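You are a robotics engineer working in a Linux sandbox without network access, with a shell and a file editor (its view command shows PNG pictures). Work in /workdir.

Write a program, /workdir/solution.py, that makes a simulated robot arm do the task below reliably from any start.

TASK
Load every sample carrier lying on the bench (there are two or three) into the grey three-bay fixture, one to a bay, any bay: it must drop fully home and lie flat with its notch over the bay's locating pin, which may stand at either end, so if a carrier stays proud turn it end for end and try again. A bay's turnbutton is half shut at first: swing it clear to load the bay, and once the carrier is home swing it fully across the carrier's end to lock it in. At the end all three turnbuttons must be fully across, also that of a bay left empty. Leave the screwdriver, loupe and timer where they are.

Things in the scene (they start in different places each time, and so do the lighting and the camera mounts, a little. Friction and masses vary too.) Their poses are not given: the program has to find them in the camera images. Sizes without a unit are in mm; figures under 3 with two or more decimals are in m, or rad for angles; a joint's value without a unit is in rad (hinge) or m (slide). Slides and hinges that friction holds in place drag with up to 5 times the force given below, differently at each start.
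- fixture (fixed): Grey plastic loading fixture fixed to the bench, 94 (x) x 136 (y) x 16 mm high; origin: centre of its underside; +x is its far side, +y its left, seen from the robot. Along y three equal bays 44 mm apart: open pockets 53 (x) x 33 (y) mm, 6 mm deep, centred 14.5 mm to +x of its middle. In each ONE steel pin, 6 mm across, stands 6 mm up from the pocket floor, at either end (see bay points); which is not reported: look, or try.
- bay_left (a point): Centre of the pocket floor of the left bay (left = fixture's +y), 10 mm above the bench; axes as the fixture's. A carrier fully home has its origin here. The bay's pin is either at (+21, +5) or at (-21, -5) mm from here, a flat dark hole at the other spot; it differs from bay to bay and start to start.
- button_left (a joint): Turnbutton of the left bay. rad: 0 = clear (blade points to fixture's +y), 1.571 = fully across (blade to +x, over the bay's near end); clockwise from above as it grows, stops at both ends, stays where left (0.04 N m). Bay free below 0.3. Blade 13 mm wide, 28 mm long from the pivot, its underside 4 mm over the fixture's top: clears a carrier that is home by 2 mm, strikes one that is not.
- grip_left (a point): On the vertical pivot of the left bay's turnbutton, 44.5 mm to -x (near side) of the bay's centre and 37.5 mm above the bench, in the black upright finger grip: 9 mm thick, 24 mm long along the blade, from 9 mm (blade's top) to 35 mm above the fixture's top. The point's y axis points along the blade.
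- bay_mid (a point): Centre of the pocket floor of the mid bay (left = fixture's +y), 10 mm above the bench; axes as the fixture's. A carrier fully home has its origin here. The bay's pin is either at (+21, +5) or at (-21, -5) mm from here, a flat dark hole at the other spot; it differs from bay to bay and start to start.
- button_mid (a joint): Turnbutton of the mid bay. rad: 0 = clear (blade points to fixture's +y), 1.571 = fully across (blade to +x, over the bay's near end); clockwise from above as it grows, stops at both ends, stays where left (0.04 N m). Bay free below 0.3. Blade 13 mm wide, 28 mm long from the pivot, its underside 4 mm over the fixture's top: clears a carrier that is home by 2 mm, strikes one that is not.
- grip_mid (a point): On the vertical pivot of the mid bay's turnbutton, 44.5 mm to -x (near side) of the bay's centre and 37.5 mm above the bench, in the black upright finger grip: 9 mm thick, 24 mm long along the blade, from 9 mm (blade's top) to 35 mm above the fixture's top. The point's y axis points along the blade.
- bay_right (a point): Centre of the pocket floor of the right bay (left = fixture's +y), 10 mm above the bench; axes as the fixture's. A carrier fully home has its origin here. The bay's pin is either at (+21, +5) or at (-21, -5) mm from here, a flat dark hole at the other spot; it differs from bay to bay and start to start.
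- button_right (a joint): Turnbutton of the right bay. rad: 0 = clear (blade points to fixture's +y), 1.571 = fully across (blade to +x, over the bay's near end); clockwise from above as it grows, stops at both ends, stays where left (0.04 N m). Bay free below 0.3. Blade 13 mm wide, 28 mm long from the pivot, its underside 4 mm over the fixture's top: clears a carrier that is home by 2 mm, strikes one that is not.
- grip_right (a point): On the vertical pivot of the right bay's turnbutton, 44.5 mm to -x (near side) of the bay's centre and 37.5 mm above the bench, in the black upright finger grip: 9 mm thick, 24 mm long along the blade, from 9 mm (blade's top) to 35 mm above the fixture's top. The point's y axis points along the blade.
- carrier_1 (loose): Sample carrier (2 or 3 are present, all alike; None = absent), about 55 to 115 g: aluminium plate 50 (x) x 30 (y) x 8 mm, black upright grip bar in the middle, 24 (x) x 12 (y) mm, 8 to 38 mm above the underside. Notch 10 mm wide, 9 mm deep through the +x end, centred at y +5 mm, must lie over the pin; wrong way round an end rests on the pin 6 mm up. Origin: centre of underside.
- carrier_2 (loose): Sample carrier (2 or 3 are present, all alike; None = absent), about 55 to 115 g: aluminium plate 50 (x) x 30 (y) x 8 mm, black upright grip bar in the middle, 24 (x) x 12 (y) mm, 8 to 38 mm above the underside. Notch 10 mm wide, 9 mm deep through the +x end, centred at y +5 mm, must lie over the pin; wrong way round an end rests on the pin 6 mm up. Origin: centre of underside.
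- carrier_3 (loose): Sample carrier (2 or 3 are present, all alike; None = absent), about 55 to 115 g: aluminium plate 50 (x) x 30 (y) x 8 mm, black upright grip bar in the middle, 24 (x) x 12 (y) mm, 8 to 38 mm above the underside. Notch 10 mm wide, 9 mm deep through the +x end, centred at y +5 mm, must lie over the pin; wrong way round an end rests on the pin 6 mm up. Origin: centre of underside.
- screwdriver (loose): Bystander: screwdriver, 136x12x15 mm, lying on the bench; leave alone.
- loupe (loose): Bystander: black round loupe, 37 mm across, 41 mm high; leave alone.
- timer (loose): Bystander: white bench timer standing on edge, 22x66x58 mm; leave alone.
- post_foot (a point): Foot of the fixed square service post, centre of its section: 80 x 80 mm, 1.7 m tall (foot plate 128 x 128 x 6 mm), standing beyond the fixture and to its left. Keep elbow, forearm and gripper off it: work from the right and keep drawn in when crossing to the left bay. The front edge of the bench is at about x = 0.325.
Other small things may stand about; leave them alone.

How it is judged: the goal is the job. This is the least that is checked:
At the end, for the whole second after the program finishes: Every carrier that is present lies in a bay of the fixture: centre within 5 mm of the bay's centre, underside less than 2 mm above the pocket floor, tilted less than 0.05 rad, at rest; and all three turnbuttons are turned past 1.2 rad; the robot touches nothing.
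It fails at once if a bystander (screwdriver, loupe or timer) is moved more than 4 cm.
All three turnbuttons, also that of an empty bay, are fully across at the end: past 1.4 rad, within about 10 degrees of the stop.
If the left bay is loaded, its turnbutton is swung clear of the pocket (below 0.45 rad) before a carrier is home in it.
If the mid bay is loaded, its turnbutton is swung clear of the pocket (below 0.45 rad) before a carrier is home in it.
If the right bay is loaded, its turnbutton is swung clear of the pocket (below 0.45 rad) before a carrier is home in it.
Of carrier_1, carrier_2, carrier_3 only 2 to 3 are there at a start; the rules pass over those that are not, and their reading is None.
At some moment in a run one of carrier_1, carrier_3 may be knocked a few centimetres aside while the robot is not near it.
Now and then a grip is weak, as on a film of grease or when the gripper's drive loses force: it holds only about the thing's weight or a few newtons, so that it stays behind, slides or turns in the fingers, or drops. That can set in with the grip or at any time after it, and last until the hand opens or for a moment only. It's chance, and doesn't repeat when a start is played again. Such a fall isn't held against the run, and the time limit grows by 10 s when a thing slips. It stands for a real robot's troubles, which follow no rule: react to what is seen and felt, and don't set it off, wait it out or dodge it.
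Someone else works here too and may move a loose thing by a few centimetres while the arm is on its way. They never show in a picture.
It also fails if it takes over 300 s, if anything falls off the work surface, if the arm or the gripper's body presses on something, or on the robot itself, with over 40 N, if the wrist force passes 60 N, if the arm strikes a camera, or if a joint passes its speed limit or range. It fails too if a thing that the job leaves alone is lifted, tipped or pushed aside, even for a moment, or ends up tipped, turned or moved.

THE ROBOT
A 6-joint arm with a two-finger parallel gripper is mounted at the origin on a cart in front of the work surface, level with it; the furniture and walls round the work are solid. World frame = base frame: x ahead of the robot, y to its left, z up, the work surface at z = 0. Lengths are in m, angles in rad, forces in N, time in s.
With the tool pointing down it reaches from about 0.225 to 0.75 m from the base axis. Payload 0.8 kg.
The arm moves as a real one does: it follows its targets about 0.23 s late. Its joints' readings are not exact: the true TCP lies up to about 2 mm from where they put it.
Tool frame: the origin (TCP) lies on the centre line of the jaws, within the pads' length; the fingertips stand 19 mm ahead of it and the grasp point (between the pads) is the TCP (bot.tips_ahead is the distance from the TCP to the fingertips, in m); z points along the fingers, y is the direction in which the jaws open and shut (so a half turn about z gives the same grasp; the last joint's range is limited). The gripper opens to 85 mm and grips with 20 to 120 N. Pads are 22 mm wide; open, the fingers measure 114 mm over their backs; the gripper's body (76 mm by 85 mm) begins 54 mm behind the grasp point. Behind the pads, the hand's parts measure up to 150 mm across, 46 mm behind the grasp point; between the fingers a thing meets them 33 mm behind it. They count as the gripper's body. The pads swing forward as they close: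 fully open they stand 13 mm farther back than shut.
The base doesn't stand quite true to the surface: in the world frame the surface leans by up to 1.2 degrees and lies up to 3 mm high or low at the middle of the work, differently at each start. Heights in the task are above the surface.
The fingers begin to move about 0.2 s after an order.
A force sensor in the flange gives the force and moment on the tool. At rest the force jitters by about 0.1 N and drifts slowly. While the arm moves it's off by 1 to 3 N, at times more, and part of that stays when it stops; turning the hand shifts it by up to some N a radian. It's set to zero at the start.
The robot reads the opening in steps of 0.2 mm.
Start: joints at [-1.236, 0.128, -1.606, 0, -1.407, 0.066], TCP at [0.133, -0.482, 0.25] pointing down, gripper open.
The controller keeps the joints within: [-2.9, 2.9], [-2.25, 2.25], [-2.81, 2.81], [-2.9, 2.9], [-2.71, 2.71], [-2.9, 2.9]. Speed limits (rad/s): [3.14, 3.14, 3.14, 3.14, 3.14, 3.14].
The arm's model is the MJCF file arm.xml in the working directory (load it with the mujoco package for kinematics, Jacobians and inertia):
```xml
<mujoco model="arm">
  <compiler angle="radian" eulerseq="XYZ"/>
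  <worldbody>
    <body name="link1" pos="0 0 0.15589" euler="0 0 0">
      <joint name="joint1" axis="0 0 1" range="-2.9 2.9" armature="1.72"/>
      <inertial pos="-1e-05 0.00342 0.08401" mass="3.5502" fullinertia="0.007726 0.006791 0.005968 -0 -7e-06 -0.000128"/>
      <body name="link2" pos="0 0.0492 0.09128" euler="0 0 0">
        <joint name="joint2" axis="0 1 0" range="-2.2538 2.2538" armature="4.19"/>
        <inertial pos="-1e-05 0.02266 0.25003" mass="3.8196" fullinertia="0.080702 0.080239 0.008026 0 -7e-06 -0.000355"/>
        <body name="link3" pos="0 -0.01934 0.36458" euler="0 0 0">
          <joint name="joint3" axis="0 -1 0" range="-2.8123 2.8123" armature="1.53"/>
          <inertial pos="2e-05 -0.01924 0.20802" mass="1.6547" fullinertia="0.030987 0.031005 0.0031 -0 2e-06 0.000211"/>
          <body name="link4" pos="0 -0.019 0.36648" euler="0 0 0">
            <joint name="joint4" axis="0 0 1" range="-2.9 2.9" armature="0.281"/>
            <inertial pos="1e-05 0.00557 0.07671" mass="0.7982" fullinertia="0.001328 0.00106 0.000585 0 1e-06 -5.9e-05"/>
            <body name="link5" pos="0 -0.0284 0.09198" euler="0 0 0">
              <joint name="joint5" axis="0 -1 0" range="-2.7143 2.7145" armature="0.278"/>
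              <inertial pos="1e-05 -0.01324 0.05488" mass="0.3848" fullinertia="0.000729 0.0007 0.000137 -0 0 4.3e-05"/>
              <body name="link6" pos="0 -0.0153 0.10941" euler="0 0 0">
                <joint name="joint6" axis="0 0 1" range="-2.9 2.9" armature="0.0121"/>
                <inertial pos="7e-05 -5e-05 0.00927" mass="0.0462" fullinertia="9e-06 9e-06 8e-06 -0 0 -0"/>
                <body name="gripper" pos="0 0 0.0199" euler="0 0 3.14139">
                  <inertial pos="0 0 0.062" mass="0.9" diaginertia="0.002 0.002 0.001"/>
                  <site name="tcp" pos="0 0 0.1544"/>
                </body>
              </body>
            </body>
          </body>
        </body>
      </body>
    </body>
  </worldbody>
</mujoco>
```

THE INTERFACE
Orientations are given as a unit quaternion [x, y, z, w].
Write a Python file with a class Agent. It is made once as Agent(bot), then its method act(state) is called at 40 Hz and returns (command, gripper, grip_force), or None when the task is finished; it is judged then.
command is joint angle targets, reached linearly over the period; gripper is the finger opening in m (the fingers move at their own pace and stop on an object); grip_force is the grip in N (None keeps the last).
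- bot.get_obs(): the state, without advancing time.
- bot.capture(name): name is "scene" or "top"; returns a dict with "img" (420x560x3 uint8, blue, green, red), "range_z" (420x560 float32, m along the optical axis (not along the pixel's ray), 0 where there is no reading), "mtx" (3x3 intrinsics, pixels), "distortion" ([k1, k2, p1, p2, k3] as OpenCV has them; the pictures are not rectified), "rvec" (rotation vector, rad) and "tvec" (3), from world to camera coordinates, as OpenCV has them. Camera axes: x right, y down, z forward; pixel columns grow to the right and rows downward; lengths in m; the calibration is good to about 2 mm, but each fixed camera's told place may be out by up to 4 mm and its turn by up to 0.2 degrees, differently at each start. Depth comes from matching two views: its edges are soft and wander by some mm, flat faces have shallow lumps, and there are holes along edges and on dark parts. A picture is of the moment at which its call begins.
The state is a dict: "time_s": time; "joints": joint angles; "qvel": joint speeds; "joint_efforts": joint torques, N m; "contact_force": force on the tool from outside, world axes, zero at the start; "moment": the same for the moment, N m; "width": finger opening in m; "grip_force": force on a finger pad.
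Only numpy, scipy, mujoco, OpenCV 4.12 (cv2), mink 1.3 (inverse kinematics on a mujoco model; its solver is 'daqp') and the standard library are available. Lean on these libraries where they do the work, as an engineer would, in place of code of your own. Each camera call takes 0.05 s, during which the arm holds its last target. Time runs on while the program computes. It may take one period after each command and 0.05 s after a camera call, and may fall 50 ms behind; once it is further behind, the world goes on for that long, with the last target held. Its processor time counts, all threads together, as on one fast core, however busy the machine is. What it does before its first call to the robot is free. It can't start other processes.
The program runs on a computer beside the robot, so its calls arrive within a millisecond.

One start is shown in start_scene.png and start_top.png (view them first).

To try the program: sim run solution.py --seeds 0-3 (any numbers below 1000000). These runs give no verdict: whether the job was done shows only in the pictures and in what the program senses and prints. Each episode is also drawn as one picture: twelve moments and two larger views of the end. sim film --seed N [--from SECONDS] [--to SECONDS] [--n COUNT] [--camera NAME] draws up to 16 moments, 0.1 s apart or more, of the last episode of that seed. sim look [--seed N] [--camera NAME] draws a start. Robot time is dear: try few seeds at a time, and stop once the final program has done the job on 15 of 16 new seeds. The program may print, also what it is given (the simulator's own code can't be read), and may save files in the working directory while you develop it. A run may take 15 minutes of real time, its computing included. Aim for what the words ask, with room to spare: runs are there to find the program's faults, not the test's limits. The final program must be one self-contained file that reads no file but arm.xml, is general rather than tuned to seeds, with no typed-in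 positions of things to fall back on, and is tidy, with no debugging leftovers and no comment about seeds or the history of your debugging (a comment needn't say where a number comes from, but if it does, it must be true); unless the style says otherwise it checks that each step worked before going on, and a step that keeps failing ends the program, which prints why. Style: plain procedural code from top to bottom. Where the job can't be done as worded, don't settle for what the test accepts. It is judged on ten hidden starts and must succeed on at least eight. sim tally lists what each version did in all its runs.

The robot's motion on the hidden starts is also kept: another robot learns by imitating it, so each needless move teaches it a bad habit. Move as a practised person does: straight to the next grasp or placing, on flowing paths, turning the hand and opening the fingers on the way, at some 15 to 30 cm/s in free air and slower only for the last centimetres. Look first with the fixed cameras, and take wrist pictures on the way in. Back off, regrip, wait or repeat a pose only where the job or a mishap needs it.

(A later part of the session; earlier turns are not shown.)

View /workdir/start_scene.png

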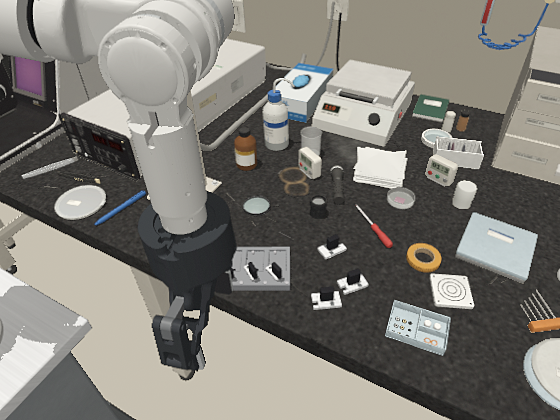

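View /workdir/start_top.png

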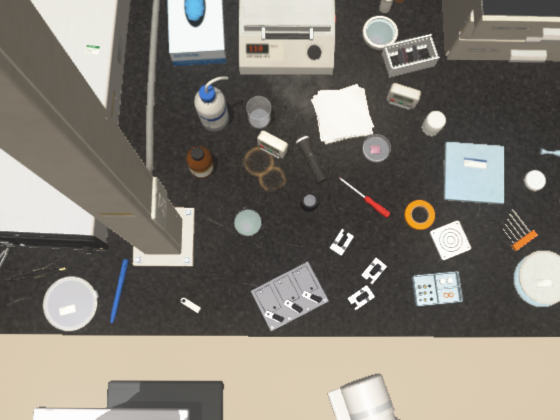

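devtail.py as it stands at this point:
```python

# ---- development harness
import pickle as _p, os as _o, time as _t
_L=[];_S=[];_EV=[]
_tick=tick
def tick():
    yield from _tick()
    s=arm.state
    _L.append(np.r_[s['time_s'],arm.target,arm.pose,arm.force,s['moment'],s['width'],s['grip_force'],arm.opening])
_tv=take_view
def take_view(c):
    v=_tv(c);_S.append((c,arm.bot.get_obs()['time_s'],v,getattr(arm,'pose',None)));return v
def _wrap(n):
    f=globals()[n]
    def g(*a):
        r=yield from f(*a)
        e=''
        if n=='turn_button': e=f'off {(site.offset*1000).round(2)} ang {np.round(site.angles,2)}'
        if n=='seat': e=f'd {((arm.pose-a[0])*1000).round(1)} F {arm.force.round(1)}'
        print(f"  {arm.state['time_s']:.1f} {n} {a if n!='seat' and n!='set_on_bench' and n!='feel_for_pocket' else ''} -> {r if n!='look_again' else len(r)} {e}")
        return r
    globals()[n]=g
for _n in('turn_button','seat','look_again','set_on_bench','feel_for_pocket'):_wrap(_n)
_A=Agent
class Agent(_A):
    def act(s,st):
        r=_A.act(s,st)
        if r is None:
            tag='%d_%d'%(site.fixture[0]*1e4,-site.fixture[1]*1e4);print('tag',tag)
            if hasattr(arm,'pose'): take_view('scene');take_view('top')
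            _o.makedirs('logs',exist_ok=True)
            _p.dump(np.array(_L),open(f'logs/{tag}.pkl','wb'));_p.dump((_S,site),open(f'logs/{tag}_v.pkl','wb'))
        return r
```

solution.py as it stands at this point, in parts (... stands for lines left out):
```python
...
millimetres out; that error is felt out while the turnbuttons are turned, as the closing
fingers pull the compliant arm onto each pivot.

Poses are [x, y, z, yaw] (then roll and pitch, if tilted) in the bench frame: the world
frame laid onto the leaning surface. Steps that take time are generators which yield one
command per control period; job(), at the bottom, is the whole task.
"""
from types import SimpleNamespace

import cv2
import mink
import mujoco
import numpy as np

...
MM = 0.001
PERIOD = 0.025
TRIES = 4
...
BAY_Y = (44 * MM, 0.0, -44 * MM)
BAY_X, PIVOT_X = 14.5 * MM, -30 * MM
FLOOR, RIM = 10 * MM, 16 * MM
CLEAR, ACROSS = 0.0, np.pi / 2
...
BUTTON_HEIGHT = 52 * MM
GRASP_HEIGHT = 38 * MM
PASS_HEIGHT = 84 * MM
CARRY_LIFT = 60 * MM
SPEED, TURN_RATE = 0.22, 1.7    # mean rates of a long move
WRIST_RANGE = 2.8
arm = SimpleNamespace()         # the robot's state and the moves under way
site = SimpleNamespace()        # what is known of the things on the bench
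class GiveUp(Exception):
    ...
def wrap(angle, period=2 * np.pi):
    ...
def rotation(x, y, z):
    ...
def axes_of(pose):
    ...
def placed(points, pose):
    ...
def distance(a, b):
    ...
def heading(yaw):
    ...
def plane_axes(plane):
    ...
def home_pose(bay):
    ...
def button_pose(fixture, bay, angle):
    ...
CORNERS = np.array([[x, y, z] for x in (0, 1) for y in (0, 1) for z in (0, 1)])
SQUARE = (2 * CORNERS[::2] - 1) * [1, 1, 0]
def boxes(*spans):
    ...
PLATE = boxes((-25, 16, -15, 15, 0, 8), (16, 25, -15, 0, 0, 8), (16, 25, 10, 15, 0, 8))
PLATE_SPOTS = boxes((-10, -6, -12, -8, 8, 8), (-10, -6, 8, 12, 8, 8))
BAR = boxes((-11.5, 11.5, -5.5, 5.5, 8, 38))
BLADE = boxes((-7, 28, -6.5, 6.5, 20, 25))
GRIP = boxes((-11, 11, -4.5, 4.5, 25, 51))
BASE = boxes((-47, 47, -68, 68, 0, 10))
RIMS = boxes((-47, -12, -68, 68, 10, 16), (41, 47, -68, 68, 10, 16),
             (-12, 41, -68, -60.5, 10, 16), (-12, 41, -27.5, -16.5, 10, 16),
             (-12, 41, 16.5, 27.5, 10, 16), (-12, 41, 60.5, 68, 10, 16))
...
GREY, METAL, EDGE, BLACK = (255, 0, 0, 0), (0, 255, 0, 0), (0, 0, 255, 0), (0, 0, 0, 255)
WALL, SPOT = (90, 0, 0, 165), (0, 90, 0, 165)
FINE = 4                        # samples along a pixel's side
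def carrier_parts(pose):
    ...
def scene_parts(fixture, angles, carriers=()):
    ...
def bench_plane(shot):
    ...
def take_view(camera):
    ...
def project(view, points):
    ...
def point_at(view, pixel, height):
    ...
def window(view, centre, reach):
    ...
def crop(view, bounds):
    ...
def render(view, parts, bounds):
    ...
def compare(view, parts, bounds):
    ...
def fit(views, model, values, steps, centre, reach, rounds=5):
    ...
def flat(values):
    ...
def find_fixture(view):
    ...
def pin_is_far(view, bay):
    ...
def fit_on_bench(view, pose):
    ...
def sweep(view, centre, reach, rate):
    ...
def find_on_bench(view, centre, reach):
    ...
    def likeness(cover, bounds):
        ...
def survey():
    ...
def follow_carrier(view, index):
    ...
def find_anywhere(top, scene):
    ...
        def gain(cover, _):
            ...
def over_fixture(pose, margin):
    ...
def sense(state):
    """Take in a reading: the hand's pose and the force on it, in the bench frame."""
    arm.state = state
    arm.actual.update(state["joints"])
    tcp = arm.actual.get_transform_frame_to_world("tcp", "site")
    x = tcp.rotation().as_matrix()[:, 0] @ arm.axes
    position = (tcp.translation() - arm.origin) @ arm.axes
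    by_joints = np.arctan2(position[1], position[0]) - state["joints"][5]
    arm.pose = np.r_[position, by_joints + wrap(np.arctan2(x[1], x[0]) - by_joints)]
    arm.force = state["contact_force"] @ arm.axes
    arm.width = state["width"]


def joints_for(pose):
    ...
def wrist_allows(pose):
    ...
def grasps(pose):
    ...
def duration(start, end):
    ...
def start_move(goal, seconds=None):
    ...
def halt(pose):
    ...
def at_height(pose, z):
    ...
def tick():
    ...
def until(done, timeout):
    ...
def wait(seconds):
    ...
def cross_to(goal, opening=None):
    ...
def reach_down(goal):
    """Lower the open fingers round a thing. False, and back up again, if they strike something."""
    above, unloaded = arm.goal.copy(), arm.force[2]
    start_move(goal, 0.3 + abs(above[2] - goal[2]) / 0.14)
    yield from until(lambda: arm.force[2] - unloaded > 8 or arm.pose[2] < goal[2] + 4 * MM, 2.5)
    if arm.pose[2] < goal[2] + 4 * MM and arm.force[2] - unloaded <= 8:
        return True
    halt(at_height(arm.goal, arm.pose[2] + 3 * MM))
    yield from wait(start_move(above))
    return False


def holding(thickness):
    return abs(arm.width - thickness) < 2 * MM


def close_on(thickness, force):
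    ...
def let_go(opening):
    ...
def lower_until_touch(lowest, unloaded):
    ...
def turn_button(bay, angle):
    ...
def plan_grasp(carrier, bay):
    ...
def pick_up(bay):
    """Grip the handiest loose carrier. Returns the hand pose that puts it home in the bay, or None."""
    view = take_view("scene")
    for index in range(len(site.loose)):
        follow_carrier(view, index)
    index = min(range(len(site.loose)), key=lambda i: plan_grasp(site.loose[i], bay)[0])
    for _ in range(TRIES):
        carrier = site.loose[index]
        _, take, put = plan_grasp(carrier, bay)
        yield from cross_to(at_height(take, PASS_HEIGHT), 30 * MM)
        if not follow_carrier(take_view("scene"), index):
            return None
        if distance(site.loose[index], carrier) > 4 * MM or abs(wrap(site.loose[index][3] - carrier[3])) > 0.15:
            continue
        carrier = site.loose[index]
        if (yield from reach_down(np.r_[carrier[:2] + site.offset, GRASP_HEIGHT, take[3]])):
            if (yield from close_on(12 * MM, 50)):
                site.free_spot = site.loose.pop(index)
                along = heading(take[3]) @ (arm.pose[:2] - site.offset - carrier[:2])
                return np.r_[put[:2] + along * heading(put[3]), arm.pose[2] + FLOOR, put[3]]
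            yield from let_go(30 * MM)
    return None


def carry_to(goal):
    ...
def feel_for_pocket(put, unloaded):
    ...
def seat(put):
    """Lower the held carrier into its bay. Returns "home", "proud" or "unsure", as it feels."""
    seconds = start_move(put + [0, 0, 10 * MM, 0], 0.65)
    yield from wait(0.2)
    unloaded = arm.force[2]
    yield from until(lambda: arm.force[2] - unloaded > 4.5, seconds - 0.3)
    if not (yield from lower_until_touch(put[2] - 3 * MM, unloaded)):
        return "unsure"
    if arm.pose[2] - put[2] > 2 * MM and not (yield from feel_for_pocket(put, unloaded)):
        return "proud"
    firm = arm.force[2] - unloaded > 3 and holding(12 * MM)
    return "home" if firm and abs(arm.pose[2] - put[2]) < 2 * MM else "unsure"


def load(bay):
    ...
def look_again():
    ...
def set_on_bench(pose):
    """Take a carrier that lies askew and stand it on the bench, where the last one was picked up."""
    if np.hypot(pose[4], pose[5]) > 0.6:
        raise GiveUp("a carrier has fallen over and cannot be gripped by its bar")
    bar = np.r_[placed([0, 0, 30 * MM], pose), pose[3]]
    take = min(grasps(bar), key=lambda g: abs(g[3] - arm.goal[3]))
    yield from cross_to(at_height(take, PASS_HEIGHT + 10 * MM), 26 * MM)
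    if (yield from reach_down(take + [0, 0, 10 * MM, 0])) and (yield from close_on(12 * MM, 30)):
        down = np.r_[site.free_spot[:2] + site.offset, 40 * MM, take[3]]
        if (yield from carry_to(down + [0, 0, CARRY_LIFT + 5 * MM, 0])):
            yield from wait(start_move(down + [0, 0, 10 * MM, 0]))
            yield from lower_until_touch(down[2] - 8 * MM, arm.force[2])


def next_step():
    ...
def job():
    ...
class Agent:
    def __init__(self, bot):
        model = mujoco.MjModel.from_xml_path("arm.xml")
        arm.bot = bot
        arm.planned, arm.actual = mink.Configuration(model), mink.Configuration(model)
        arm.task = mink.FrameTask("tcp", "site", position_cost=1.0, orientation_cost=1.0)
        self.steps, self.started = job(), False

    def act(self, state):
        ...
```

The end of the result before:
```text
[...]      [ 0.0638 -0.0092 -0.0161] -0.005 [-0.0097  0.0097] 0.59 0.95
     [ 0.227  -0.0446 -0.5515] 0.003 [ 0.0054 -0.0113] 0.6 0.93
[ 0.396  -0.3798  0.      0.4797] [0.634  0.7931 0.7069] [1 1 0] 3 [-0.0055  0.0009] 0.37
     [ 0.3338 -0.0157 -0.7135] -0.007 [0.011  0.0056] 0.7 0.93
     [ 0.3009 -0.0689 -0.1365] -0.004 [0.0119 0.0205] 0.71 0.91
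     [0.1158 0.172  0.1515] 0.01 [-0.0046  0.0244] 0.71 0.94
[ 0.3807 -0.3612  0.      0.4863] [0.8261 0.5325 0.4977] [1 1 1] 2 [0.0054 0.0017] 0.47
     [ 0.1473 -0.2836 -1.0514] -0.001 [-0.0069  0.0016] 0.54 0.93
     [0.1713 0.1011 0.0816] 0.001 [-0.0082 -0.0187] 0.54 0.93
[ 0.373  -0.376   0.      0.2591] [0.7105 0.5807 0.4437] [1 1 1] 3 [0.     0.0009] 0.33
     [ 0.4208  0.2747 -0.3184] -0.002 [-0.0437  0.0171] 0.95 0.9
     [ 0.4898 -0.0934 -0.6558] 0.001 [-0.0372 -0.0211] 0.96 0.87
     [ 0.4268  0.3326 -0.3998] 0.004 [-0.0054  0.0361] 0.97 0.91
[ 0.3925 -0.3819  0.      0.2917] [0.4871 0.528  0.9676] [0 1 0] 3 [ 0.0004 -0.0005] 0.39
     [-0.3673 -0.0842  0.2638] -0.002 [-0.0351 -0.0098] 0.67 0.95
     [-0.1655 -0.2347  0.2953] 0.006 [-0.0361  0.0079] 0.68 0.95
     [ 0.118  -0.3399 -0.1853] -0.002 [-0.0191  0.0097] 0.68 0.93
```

```bash
cd /workdir; cat solution.py devtail.py > dev.py; sim run dev.py --seeds 0-3
```

```text
seed 0: ran (40.99 s, 0.22 s of it while the program computed)
  peaks (forces smoothed over 0.04 s; joint_speed as a share of its limit): {'wrist_N': 11.01, 'joint_speed': 0.68}
  printed:
      4.2 turn_button (0, 0.0) -> True off [-1.57 -0.38] ang [0.   0.65 0.47]
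      7.1 turn_button (1, 0.0) -> True off [-1.51 -0.37] ang [0.   0.   0.47]
      9.8 turn_button (2, 0.0) -> True off [-1.49 -0.36] ang [0. 0. 0.]
      14.9 seat  -> home d [ 0.5 -0.5 -0.5  0. ] F [  6.7 -11.1   9.6]
      20.0 seat  -> home d [ 0.4 -0.4 -0.3  0. ] F [  6.9 -10.7   9.5]
      26.4 seat  -> home d [ 0.4 -0.4 -0.3  0.1] F [-13.5  -7.6   8.8]
      30.7 turn_button (2, 1.5707963267948966) -> True off [-1.49 -0.46] ang [0.   0.   1.57]
      34.8 turn_button (1, 1.5707963267948966) -> True off [-1.47 -0.48] ang [0.   1.57 1.57]
      38.9 turn_button (0, 1.5707963267948966) -> True off [-1.46 -0.47] ang [1.57 1.57 1.57]
    done: 3 carriers home, all turnbuttons across
    tag 3894_3816
seed 1: ran (40.45 s, 0.3 s of it while the program computed)
  peaks (forces smoothed over 0.04 s; joint_speed as a share of its limit): {'wrist_N': 12.29, 'joint_speed': 0.63}
  printed:
      4.2 turn_button (0, 0.0) -> True off [ 3.68 -4.54] ang [0.   0.46 0.82]
      7.0 turn_button (1, 0.0) -> True off [ 3.73 -4.48] ang [0.   0.   0.82]
      10.1 turn_button (2, 0.0) -> True off [ 3.84 -4.68] ang [ 0.  0. -0.]
      15.1 seat  -> home d [ 0.5 -0.4 -0.6 -0.1] F [-9.4  1.3 11.4]
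      20.5 seat  -> home d [ 0.5 -0.4 -0.3  0.1] F [-9.   1.1  9.3]
      25.8 seat  -> home d [ 0.5 -0.4 -0.4  0.1] F [-8.9  1.4  9.4]
      30.1 turn_button (2, 1.5707963267948966) -> True off [ 3.9 -4.8] ang [0.   0.   1.57]
      34.2 turn_button (1, 1.5707963267948966) -> True off [ 3.92 -4.84] ang [0.   1.57 1.57]
      38.4 turn_button (0, 1.5707963267948966) -> True off [ 3.92 -4.86] ang [1.57 1.57 1.57]
    done: 3 carriers home, all turnbuttons across
    tag 3821_3567
seed 2: ran (31.9 s, 0.25 s of it while the program computed)
  peaks (forces smoothed over 0.04 s; joint_speed as a share of its limit): {'wrist_N': 9.68, 'joint_speed': 0.66}; upsets: ['carrier_2 was moved 19 mm at 5.0 s']
  printed:
      4.3 turn_button (0, 1.5707963267948966) -> True off [-2.79 -0.81] ang [1.57 0.95 0.81]
      7.5 turn_button (1, 0.0) -> True off [-2.7 -0.8] ang [1.57 0.   0.81]
      10.7 turn_button (2, 0.0) -> True off [-2.72 -0.85] ang [1.57 0.   0.  ]
    a carrier has moved by 19 mm
      15.8 seat  -> home d [ 0.4 -0.4 -0.3  0.1] F [-2.7  4.6  9.9]
      21.4 seat  -> home d [ 0.4 -0.5 -0.3  0.1] F [-4.2 -0.7  8.4]
      25.7 turn_button (2, 1.5707963267948966) -> True off [-2.75 -0.95] ang [1.57 0.   1.57]
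      29.8 turn_button (1, 1.5707963267948966) -> True off [-2.73 -0.98] ang [1.57 1.57 1.57]
    done: 2 carriers home, all turnbuttons across
    tag 3843_3800
seed 3: ran (31.57 s, 0.3 s of it while the program computed)
  peaks (forces smoothed over 0.04 s; joint_speed as a share of its limit): {'wrist_N': 15.14, 'joint_speed': 0.72}; upsets: ['carrier_1 was moved 25 mm at 1.0 s']
  printed:
      4.2 turn_button (0, 1.5707963267948966) -> True off [0.74 3.06] ang [1.57 0.43 0.87]
      7.3 turn_button (1, 0.0) -> True off [0.86 3.19] ang [1.57 0.   0.87]
      10.6 turn_button (2, 0.0) -> True off [0.88 3.2 ] ang [1.57 0.   0.  ]
    a carrier has moved by 25 mm
      16.0 seat  -> home d [ 0.4 -0.5  0.2  0.3] F [-0.8 -2.  10.1]
      21.1 seat  -> home d [ 0.3 -0.3  0.3  0.1] F [-1.7 -1.1 10.8]
      25.4 turn_button (2, 1.5707963267948966) -> True off [0.89 3.19] ang [1.57 0.   1.57]
      29.5 turn_button (1, 1.5707963267948966) -> True off [0.9 3.2] ang [1.57 1.57 1.57]
    done: 2 carriers home, all turnbuttons across
    tag 3778_3863
seed 0 drawn, picture: /workdir/pics/film_18_0.png
seed 1 drawn, picture: /workdir/pics/film_18_1.png
seed 2 drawn, picture: /workdir/pics/film_18_2.png
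seed 3 drawn, picture: /workdir/pics/film_18_3.png
4 run
```

```bash
cd /workdir; python pl.py logs/3894_3816.pkl 0 21 a.png
cat > ends.py <<'E'
import pickle,sys,cv2,numpy as np,solution as S
ims=[]
for tag in sys.argv[1:]:
    V,site=pickle.load(open(f'logs/{tag}_v.pkl','rb'))
    v=V[-2][2];c=S.project(v,site.fixture[:3]+[0,0,.02])
    im=cv2.resize(cv2.getRectSubPix(v.grey,(100,80),tuple(c)),None,fx=4,fy=4,interpolation=cv2.INTER_CUBIC);cv2.putText(im,tag,(5,15),0,.5,255);ims.append(im)
while len(ims)%4: ims.append(ims[0]*0)
cv2.imwrite('b.png',np.clip(np.vstack([np.hstack(ims[i:i+4]) for i in range(0,len(ims),4)]),0,255).astype(np.uint8))
E
cat > t3.py <<'E'
import pickle,sys,cv2,numpy as np,solution as S
rows=[]
for tag in sys.argv[1:]:
    V,site=pickle.load(open(f'logs/{tag}_v.pkl','rb'));ims=[]
    for c,t,v,p in V[2:-1]:
        if c=='scene': ims.append(cv2.resize(cv2.getRectSubPix(v.grey,(180,120),tuple(S.project(v,np.array([.42,-.44,.02])))),None,fx=2.2,fy=2.2,interpolation=cv2.INTER_CUBIC))
    ims=(ims+[ims[0]*0]*8)[:8];rows+=[np.hstack(ims[:4]),np.hstack(ims[4:])]
cv2.imwrite('b.png',np.clip(np.vstack(rows),0,255).astype(np.uint8))
E
python t3.py 3894_3816 3821_3567 3843_3800
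```

View /workdir/a.png

View /workdir/b.png

View /workdir/pics/film_18_0.png

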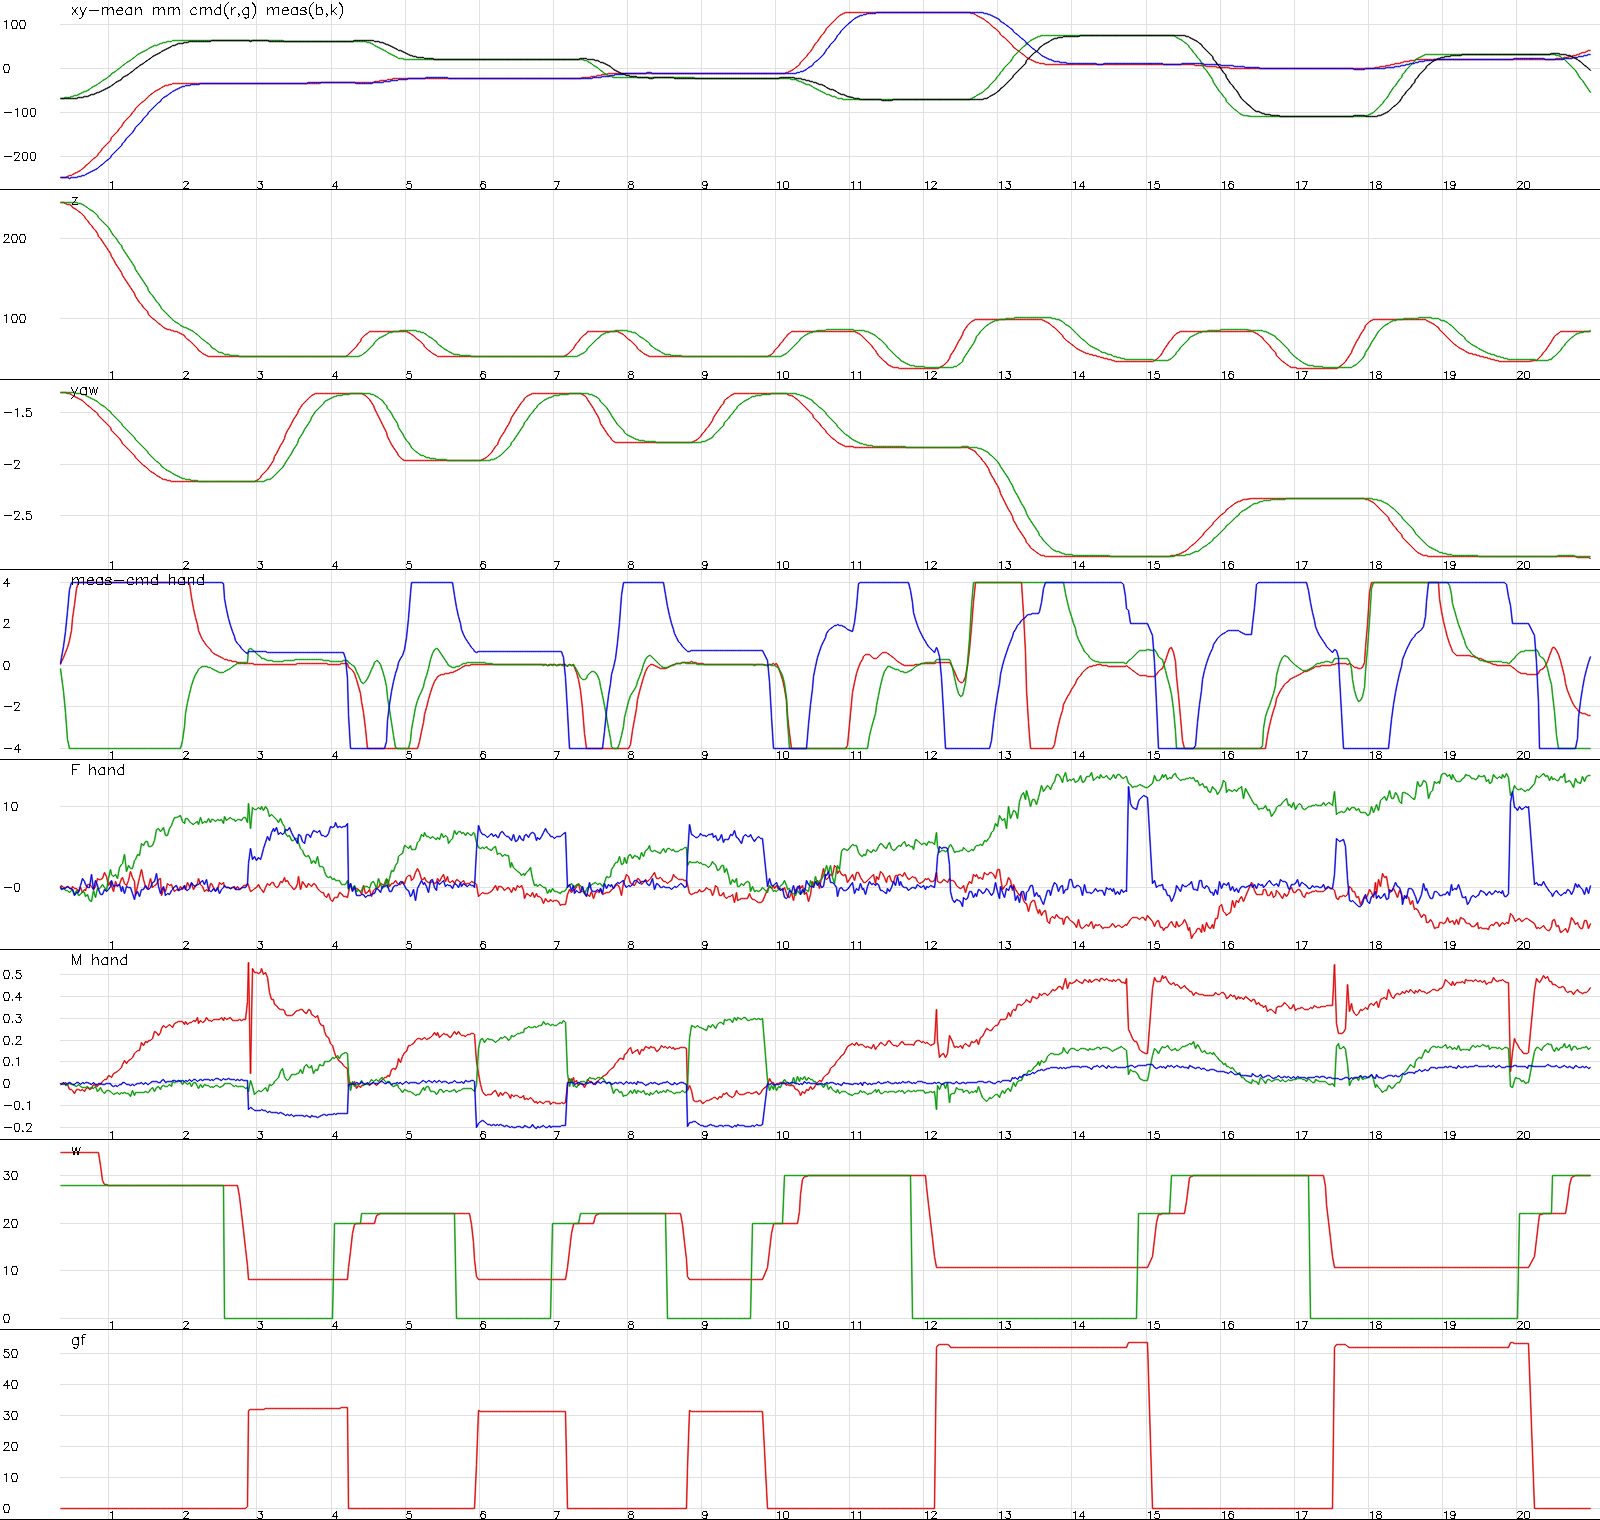

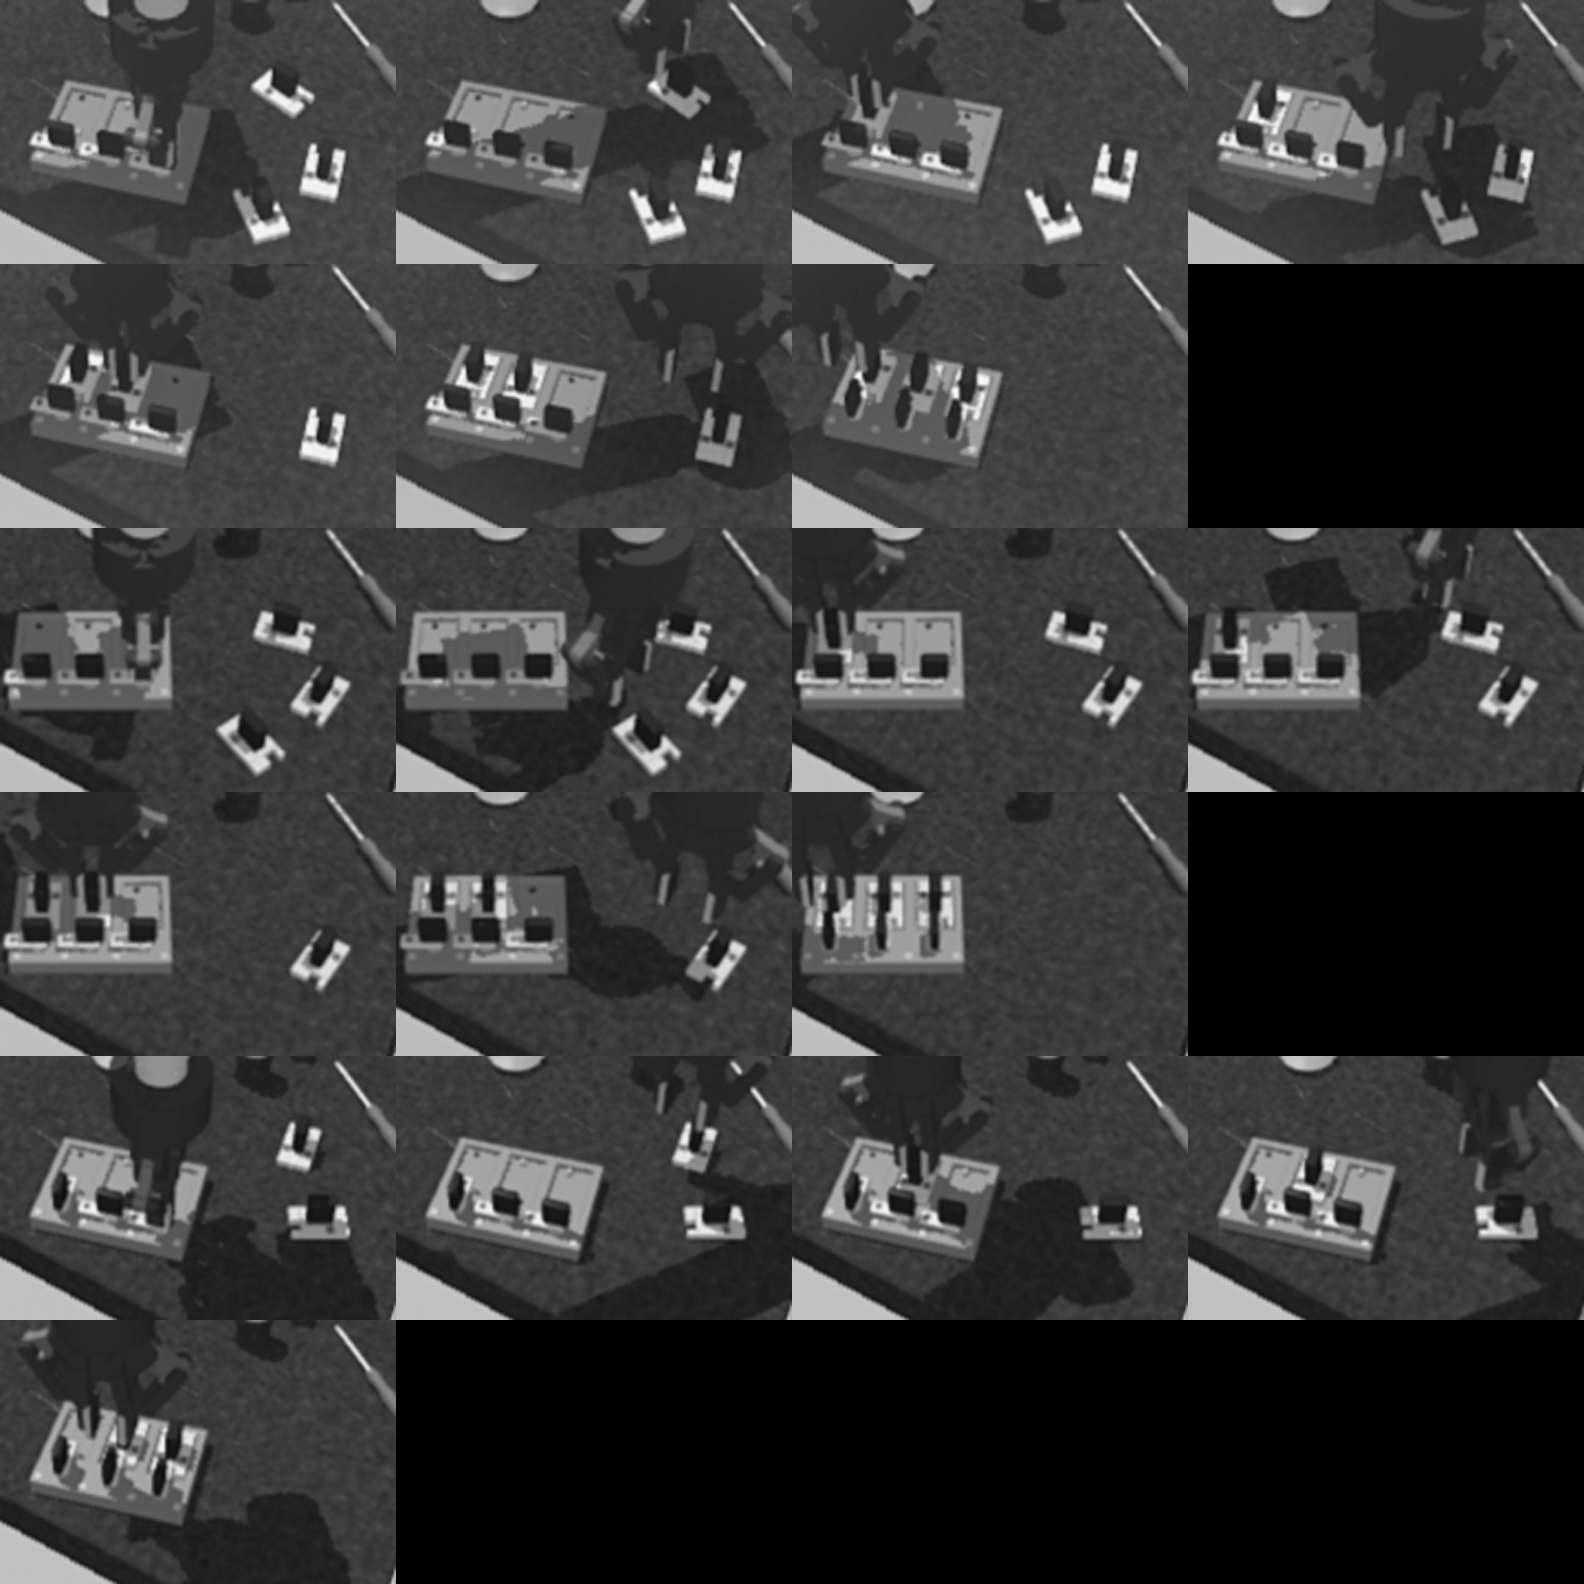

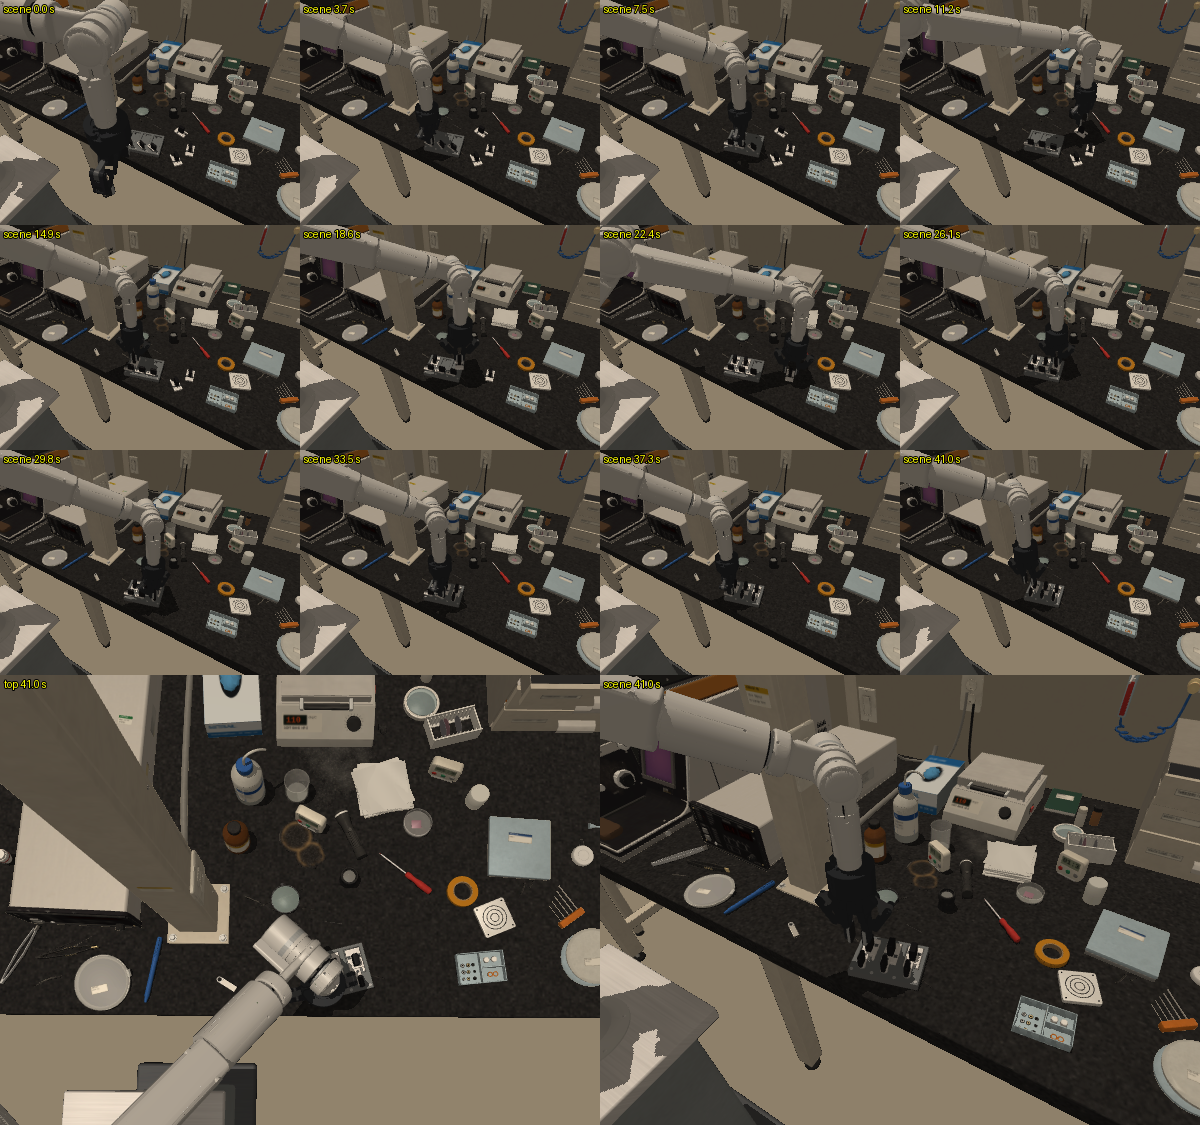

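```bash
cd /workdir; python - <<'E'
s=open('solution.py').read()
s=s.replace("    return abs(arm.width - thickness) < 2 * MM","    return -3 * MM < arm.width - thickness < 1.5 * MM")
s=s.replace("close_on(12 * MM, 50)","close_on(12 * MM, 40)")
s=s.replace("""    arm.width = state["width"]
""","""    arm.width = state["width"]
    arm.recent.append(arm.force[2])
""")
s=s.replace("from types import","from collections import deque\nfrom types import")
s=s.replace("        arm.bot = bot\n","        arm.bot, arm.recent = bot, deque(maxlen=12)\n")
s=s.replace("arm.goal.copy(), arm.force[2]","arm.goal.copy(), np.median(arm.recent)").replace("    unloaded = arm.force[2]","    unloaded = np.median(arm.recent)").replace("8 * MM, arm.force[2])","8 * MM, np.median(arm.recent))")
open('solution.py','w').write(s)
E
cat solution.py devtail.py > dev.py; sim run dev.py --seeds 4-9 | grep -v "turn_button.*True"
```

```text
seed 4: ran (31.37 s, 0.22 s of it while the program computed)
  peaks (forces smoothed over 0.04 s; joint_speed as a share of its limit): {'wrist_N': 13.19, 'joint_speed': 0.63}
  printed:
      15.6 seat  -> home d [ 0.4 -0.3  0.  -0.1] F [ 0.   8.5 11.8]
      20.9 seat  -> home d [ 0.3 -0.2 -0.1  0.1] F [-0.5  8.6 11.1]
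    done: 2 carriers home, all turnbuttons across
    tag 3875_3734
seed 5: ran (23.67 s, 1.38 s of it while the program computed)
  peaks (forces smoothed over 0.04 s; joint_speed as a share of its limit): {'wrist_N': 11.21, 'joint_speed': 0.75}
  printed:
      15.3 seat  -> home d [ 0.7 -0.6  0.2  0.1] F [ 4.1 -2.  10.8]
    the carrier slipped from the fingers
    seen [ 3.0660e-01 -8.2500e-02  8.3000e-03  4.5644e+00 -6.2820e-01  3.2000e-03] [-8.1200e-02  2.3670e-01 -1.7000e-03  4.2313e+00]
    seen [ 0.1654 -0.0728  0.0072  4.9747 -0.134  -0.7846] [-2.2240e-01  2.4640e-01 -2.8000e-03  4.6416e+00]
    seen [ 3.1890e-01 -8.9600e-02 -3.8000e-03  4.2424e+00  1.7260e-01 -1.9690e-01] [-0.0688  0.2297 -0.0138  3.9092]
      21.0 look_again () -> 3 
    giving up: a carrier has fallen over and cannot be gripped by its bar
    tag 3884_3655
seed 6: ran (32.37 s, 0.17 s of it while the program computed)
  peaks (forces smoothed over 0.04 s; joint_speed as a share of its limit): {'wrist_N': 10.43, 'joint_speed': 0.72}
  printed:
      15.9 seat  -> home d [ 0.4 -0.4  0.1  0. ] F [ 1.7 -6.3 10.4]
      21.9 seat  -> home d [ 0.4 -0.4  0.   0.1] F [-9.5 -2.4 10.3]
    done: 2 carriers home, all turnbuttons across
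    tag 3861_3811
seed 7: ran (40.28 s, 0.3 s of it while the program computed)
  peaks (forces smoothed over 0.04 s; joint_speed as a share of its limit): {'wrist_N': 13.92, 'joint_speed': 0.59}
  printed:
      14.7 seat  -> home d [ 0.5 -0.4  0.1  0.1] F [-7.5  2.7 13.7]
      20.0 seat  -> home d [ 0.4 -0.3 -0.2 -0.1] F [-7.3  2.4 10.7]
      25.6 seat  -> home d [ 0.4 -0.4 -0.   0.1] F [-6.8  2.1 10.5]
    done: 3 carriers home, all turnbuttons across
    tag 3883_3626
seed 8: ran (30.62 s, 0.27 s of it while the program computed)
  peaks (forces smoothed over 0.04 s; joint_speed as a share of its limit): {'wrist_N': 11.65, 'joint_speed': 0.63}; upsets: ['carrier_1 was moved 16 mm at 5.0 s']
  printed:
    a carrier has moved by 16 mm
      15.1 seat  -> home d [ 0.5 -0.4  0.  -0.1] F [-4.3 11.1 11.7]
      20.1 seat  -> home d [ 0.5 -0.5  0.1  0.5] F [-4.2 11.1  9.6]
    done: 2 carriers home, all turnbuttons across
    tag 3806_3612
seed 9: ran (41.39 s, 0.32 s of it while the program computed)
  peaks (forces smoothed over 0.04 s; joint_speed as a share of its limit): {'wrist_N': 13.42, 'joint_speed': 0.7}; upsets: ['carrier_1 was moved 22 mm at 1.7 s']
  printed:
    a carrier has moved by 22 mm
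      15.5 seat  -> home d [ 0.4 -0.3 -0.3 -0.1] F [-5.7  5.8  9.9]
      21.7 seat  -> home d [ 0.5 -0.5 -0.1  0.5] F [-5.9 -2.3  9. ]
      26.8 seat  -> home d [ 0.3 -0.3 -0.2  0.4] F [-6.2 -1.6  9.2]
    done: 3 carriers home, all turnbuttons across
    tag 3960_3798
seed 4 drawn, picture: /workdir/pics/film_24_4.png
seed 5 drawn, picture: /workdir/pics/film_24_5.png
seed 6 drawn, picture: /workdir/pics/film_24_6.png
seed 7 drawn, picture: /workdir/pics/film_24_7.png
seed 8 drawn, picture: /workdir/pics/film_24_8.png
seed 9 drawn, picture: /workdir/pics/film_24_9.png
6 run
```

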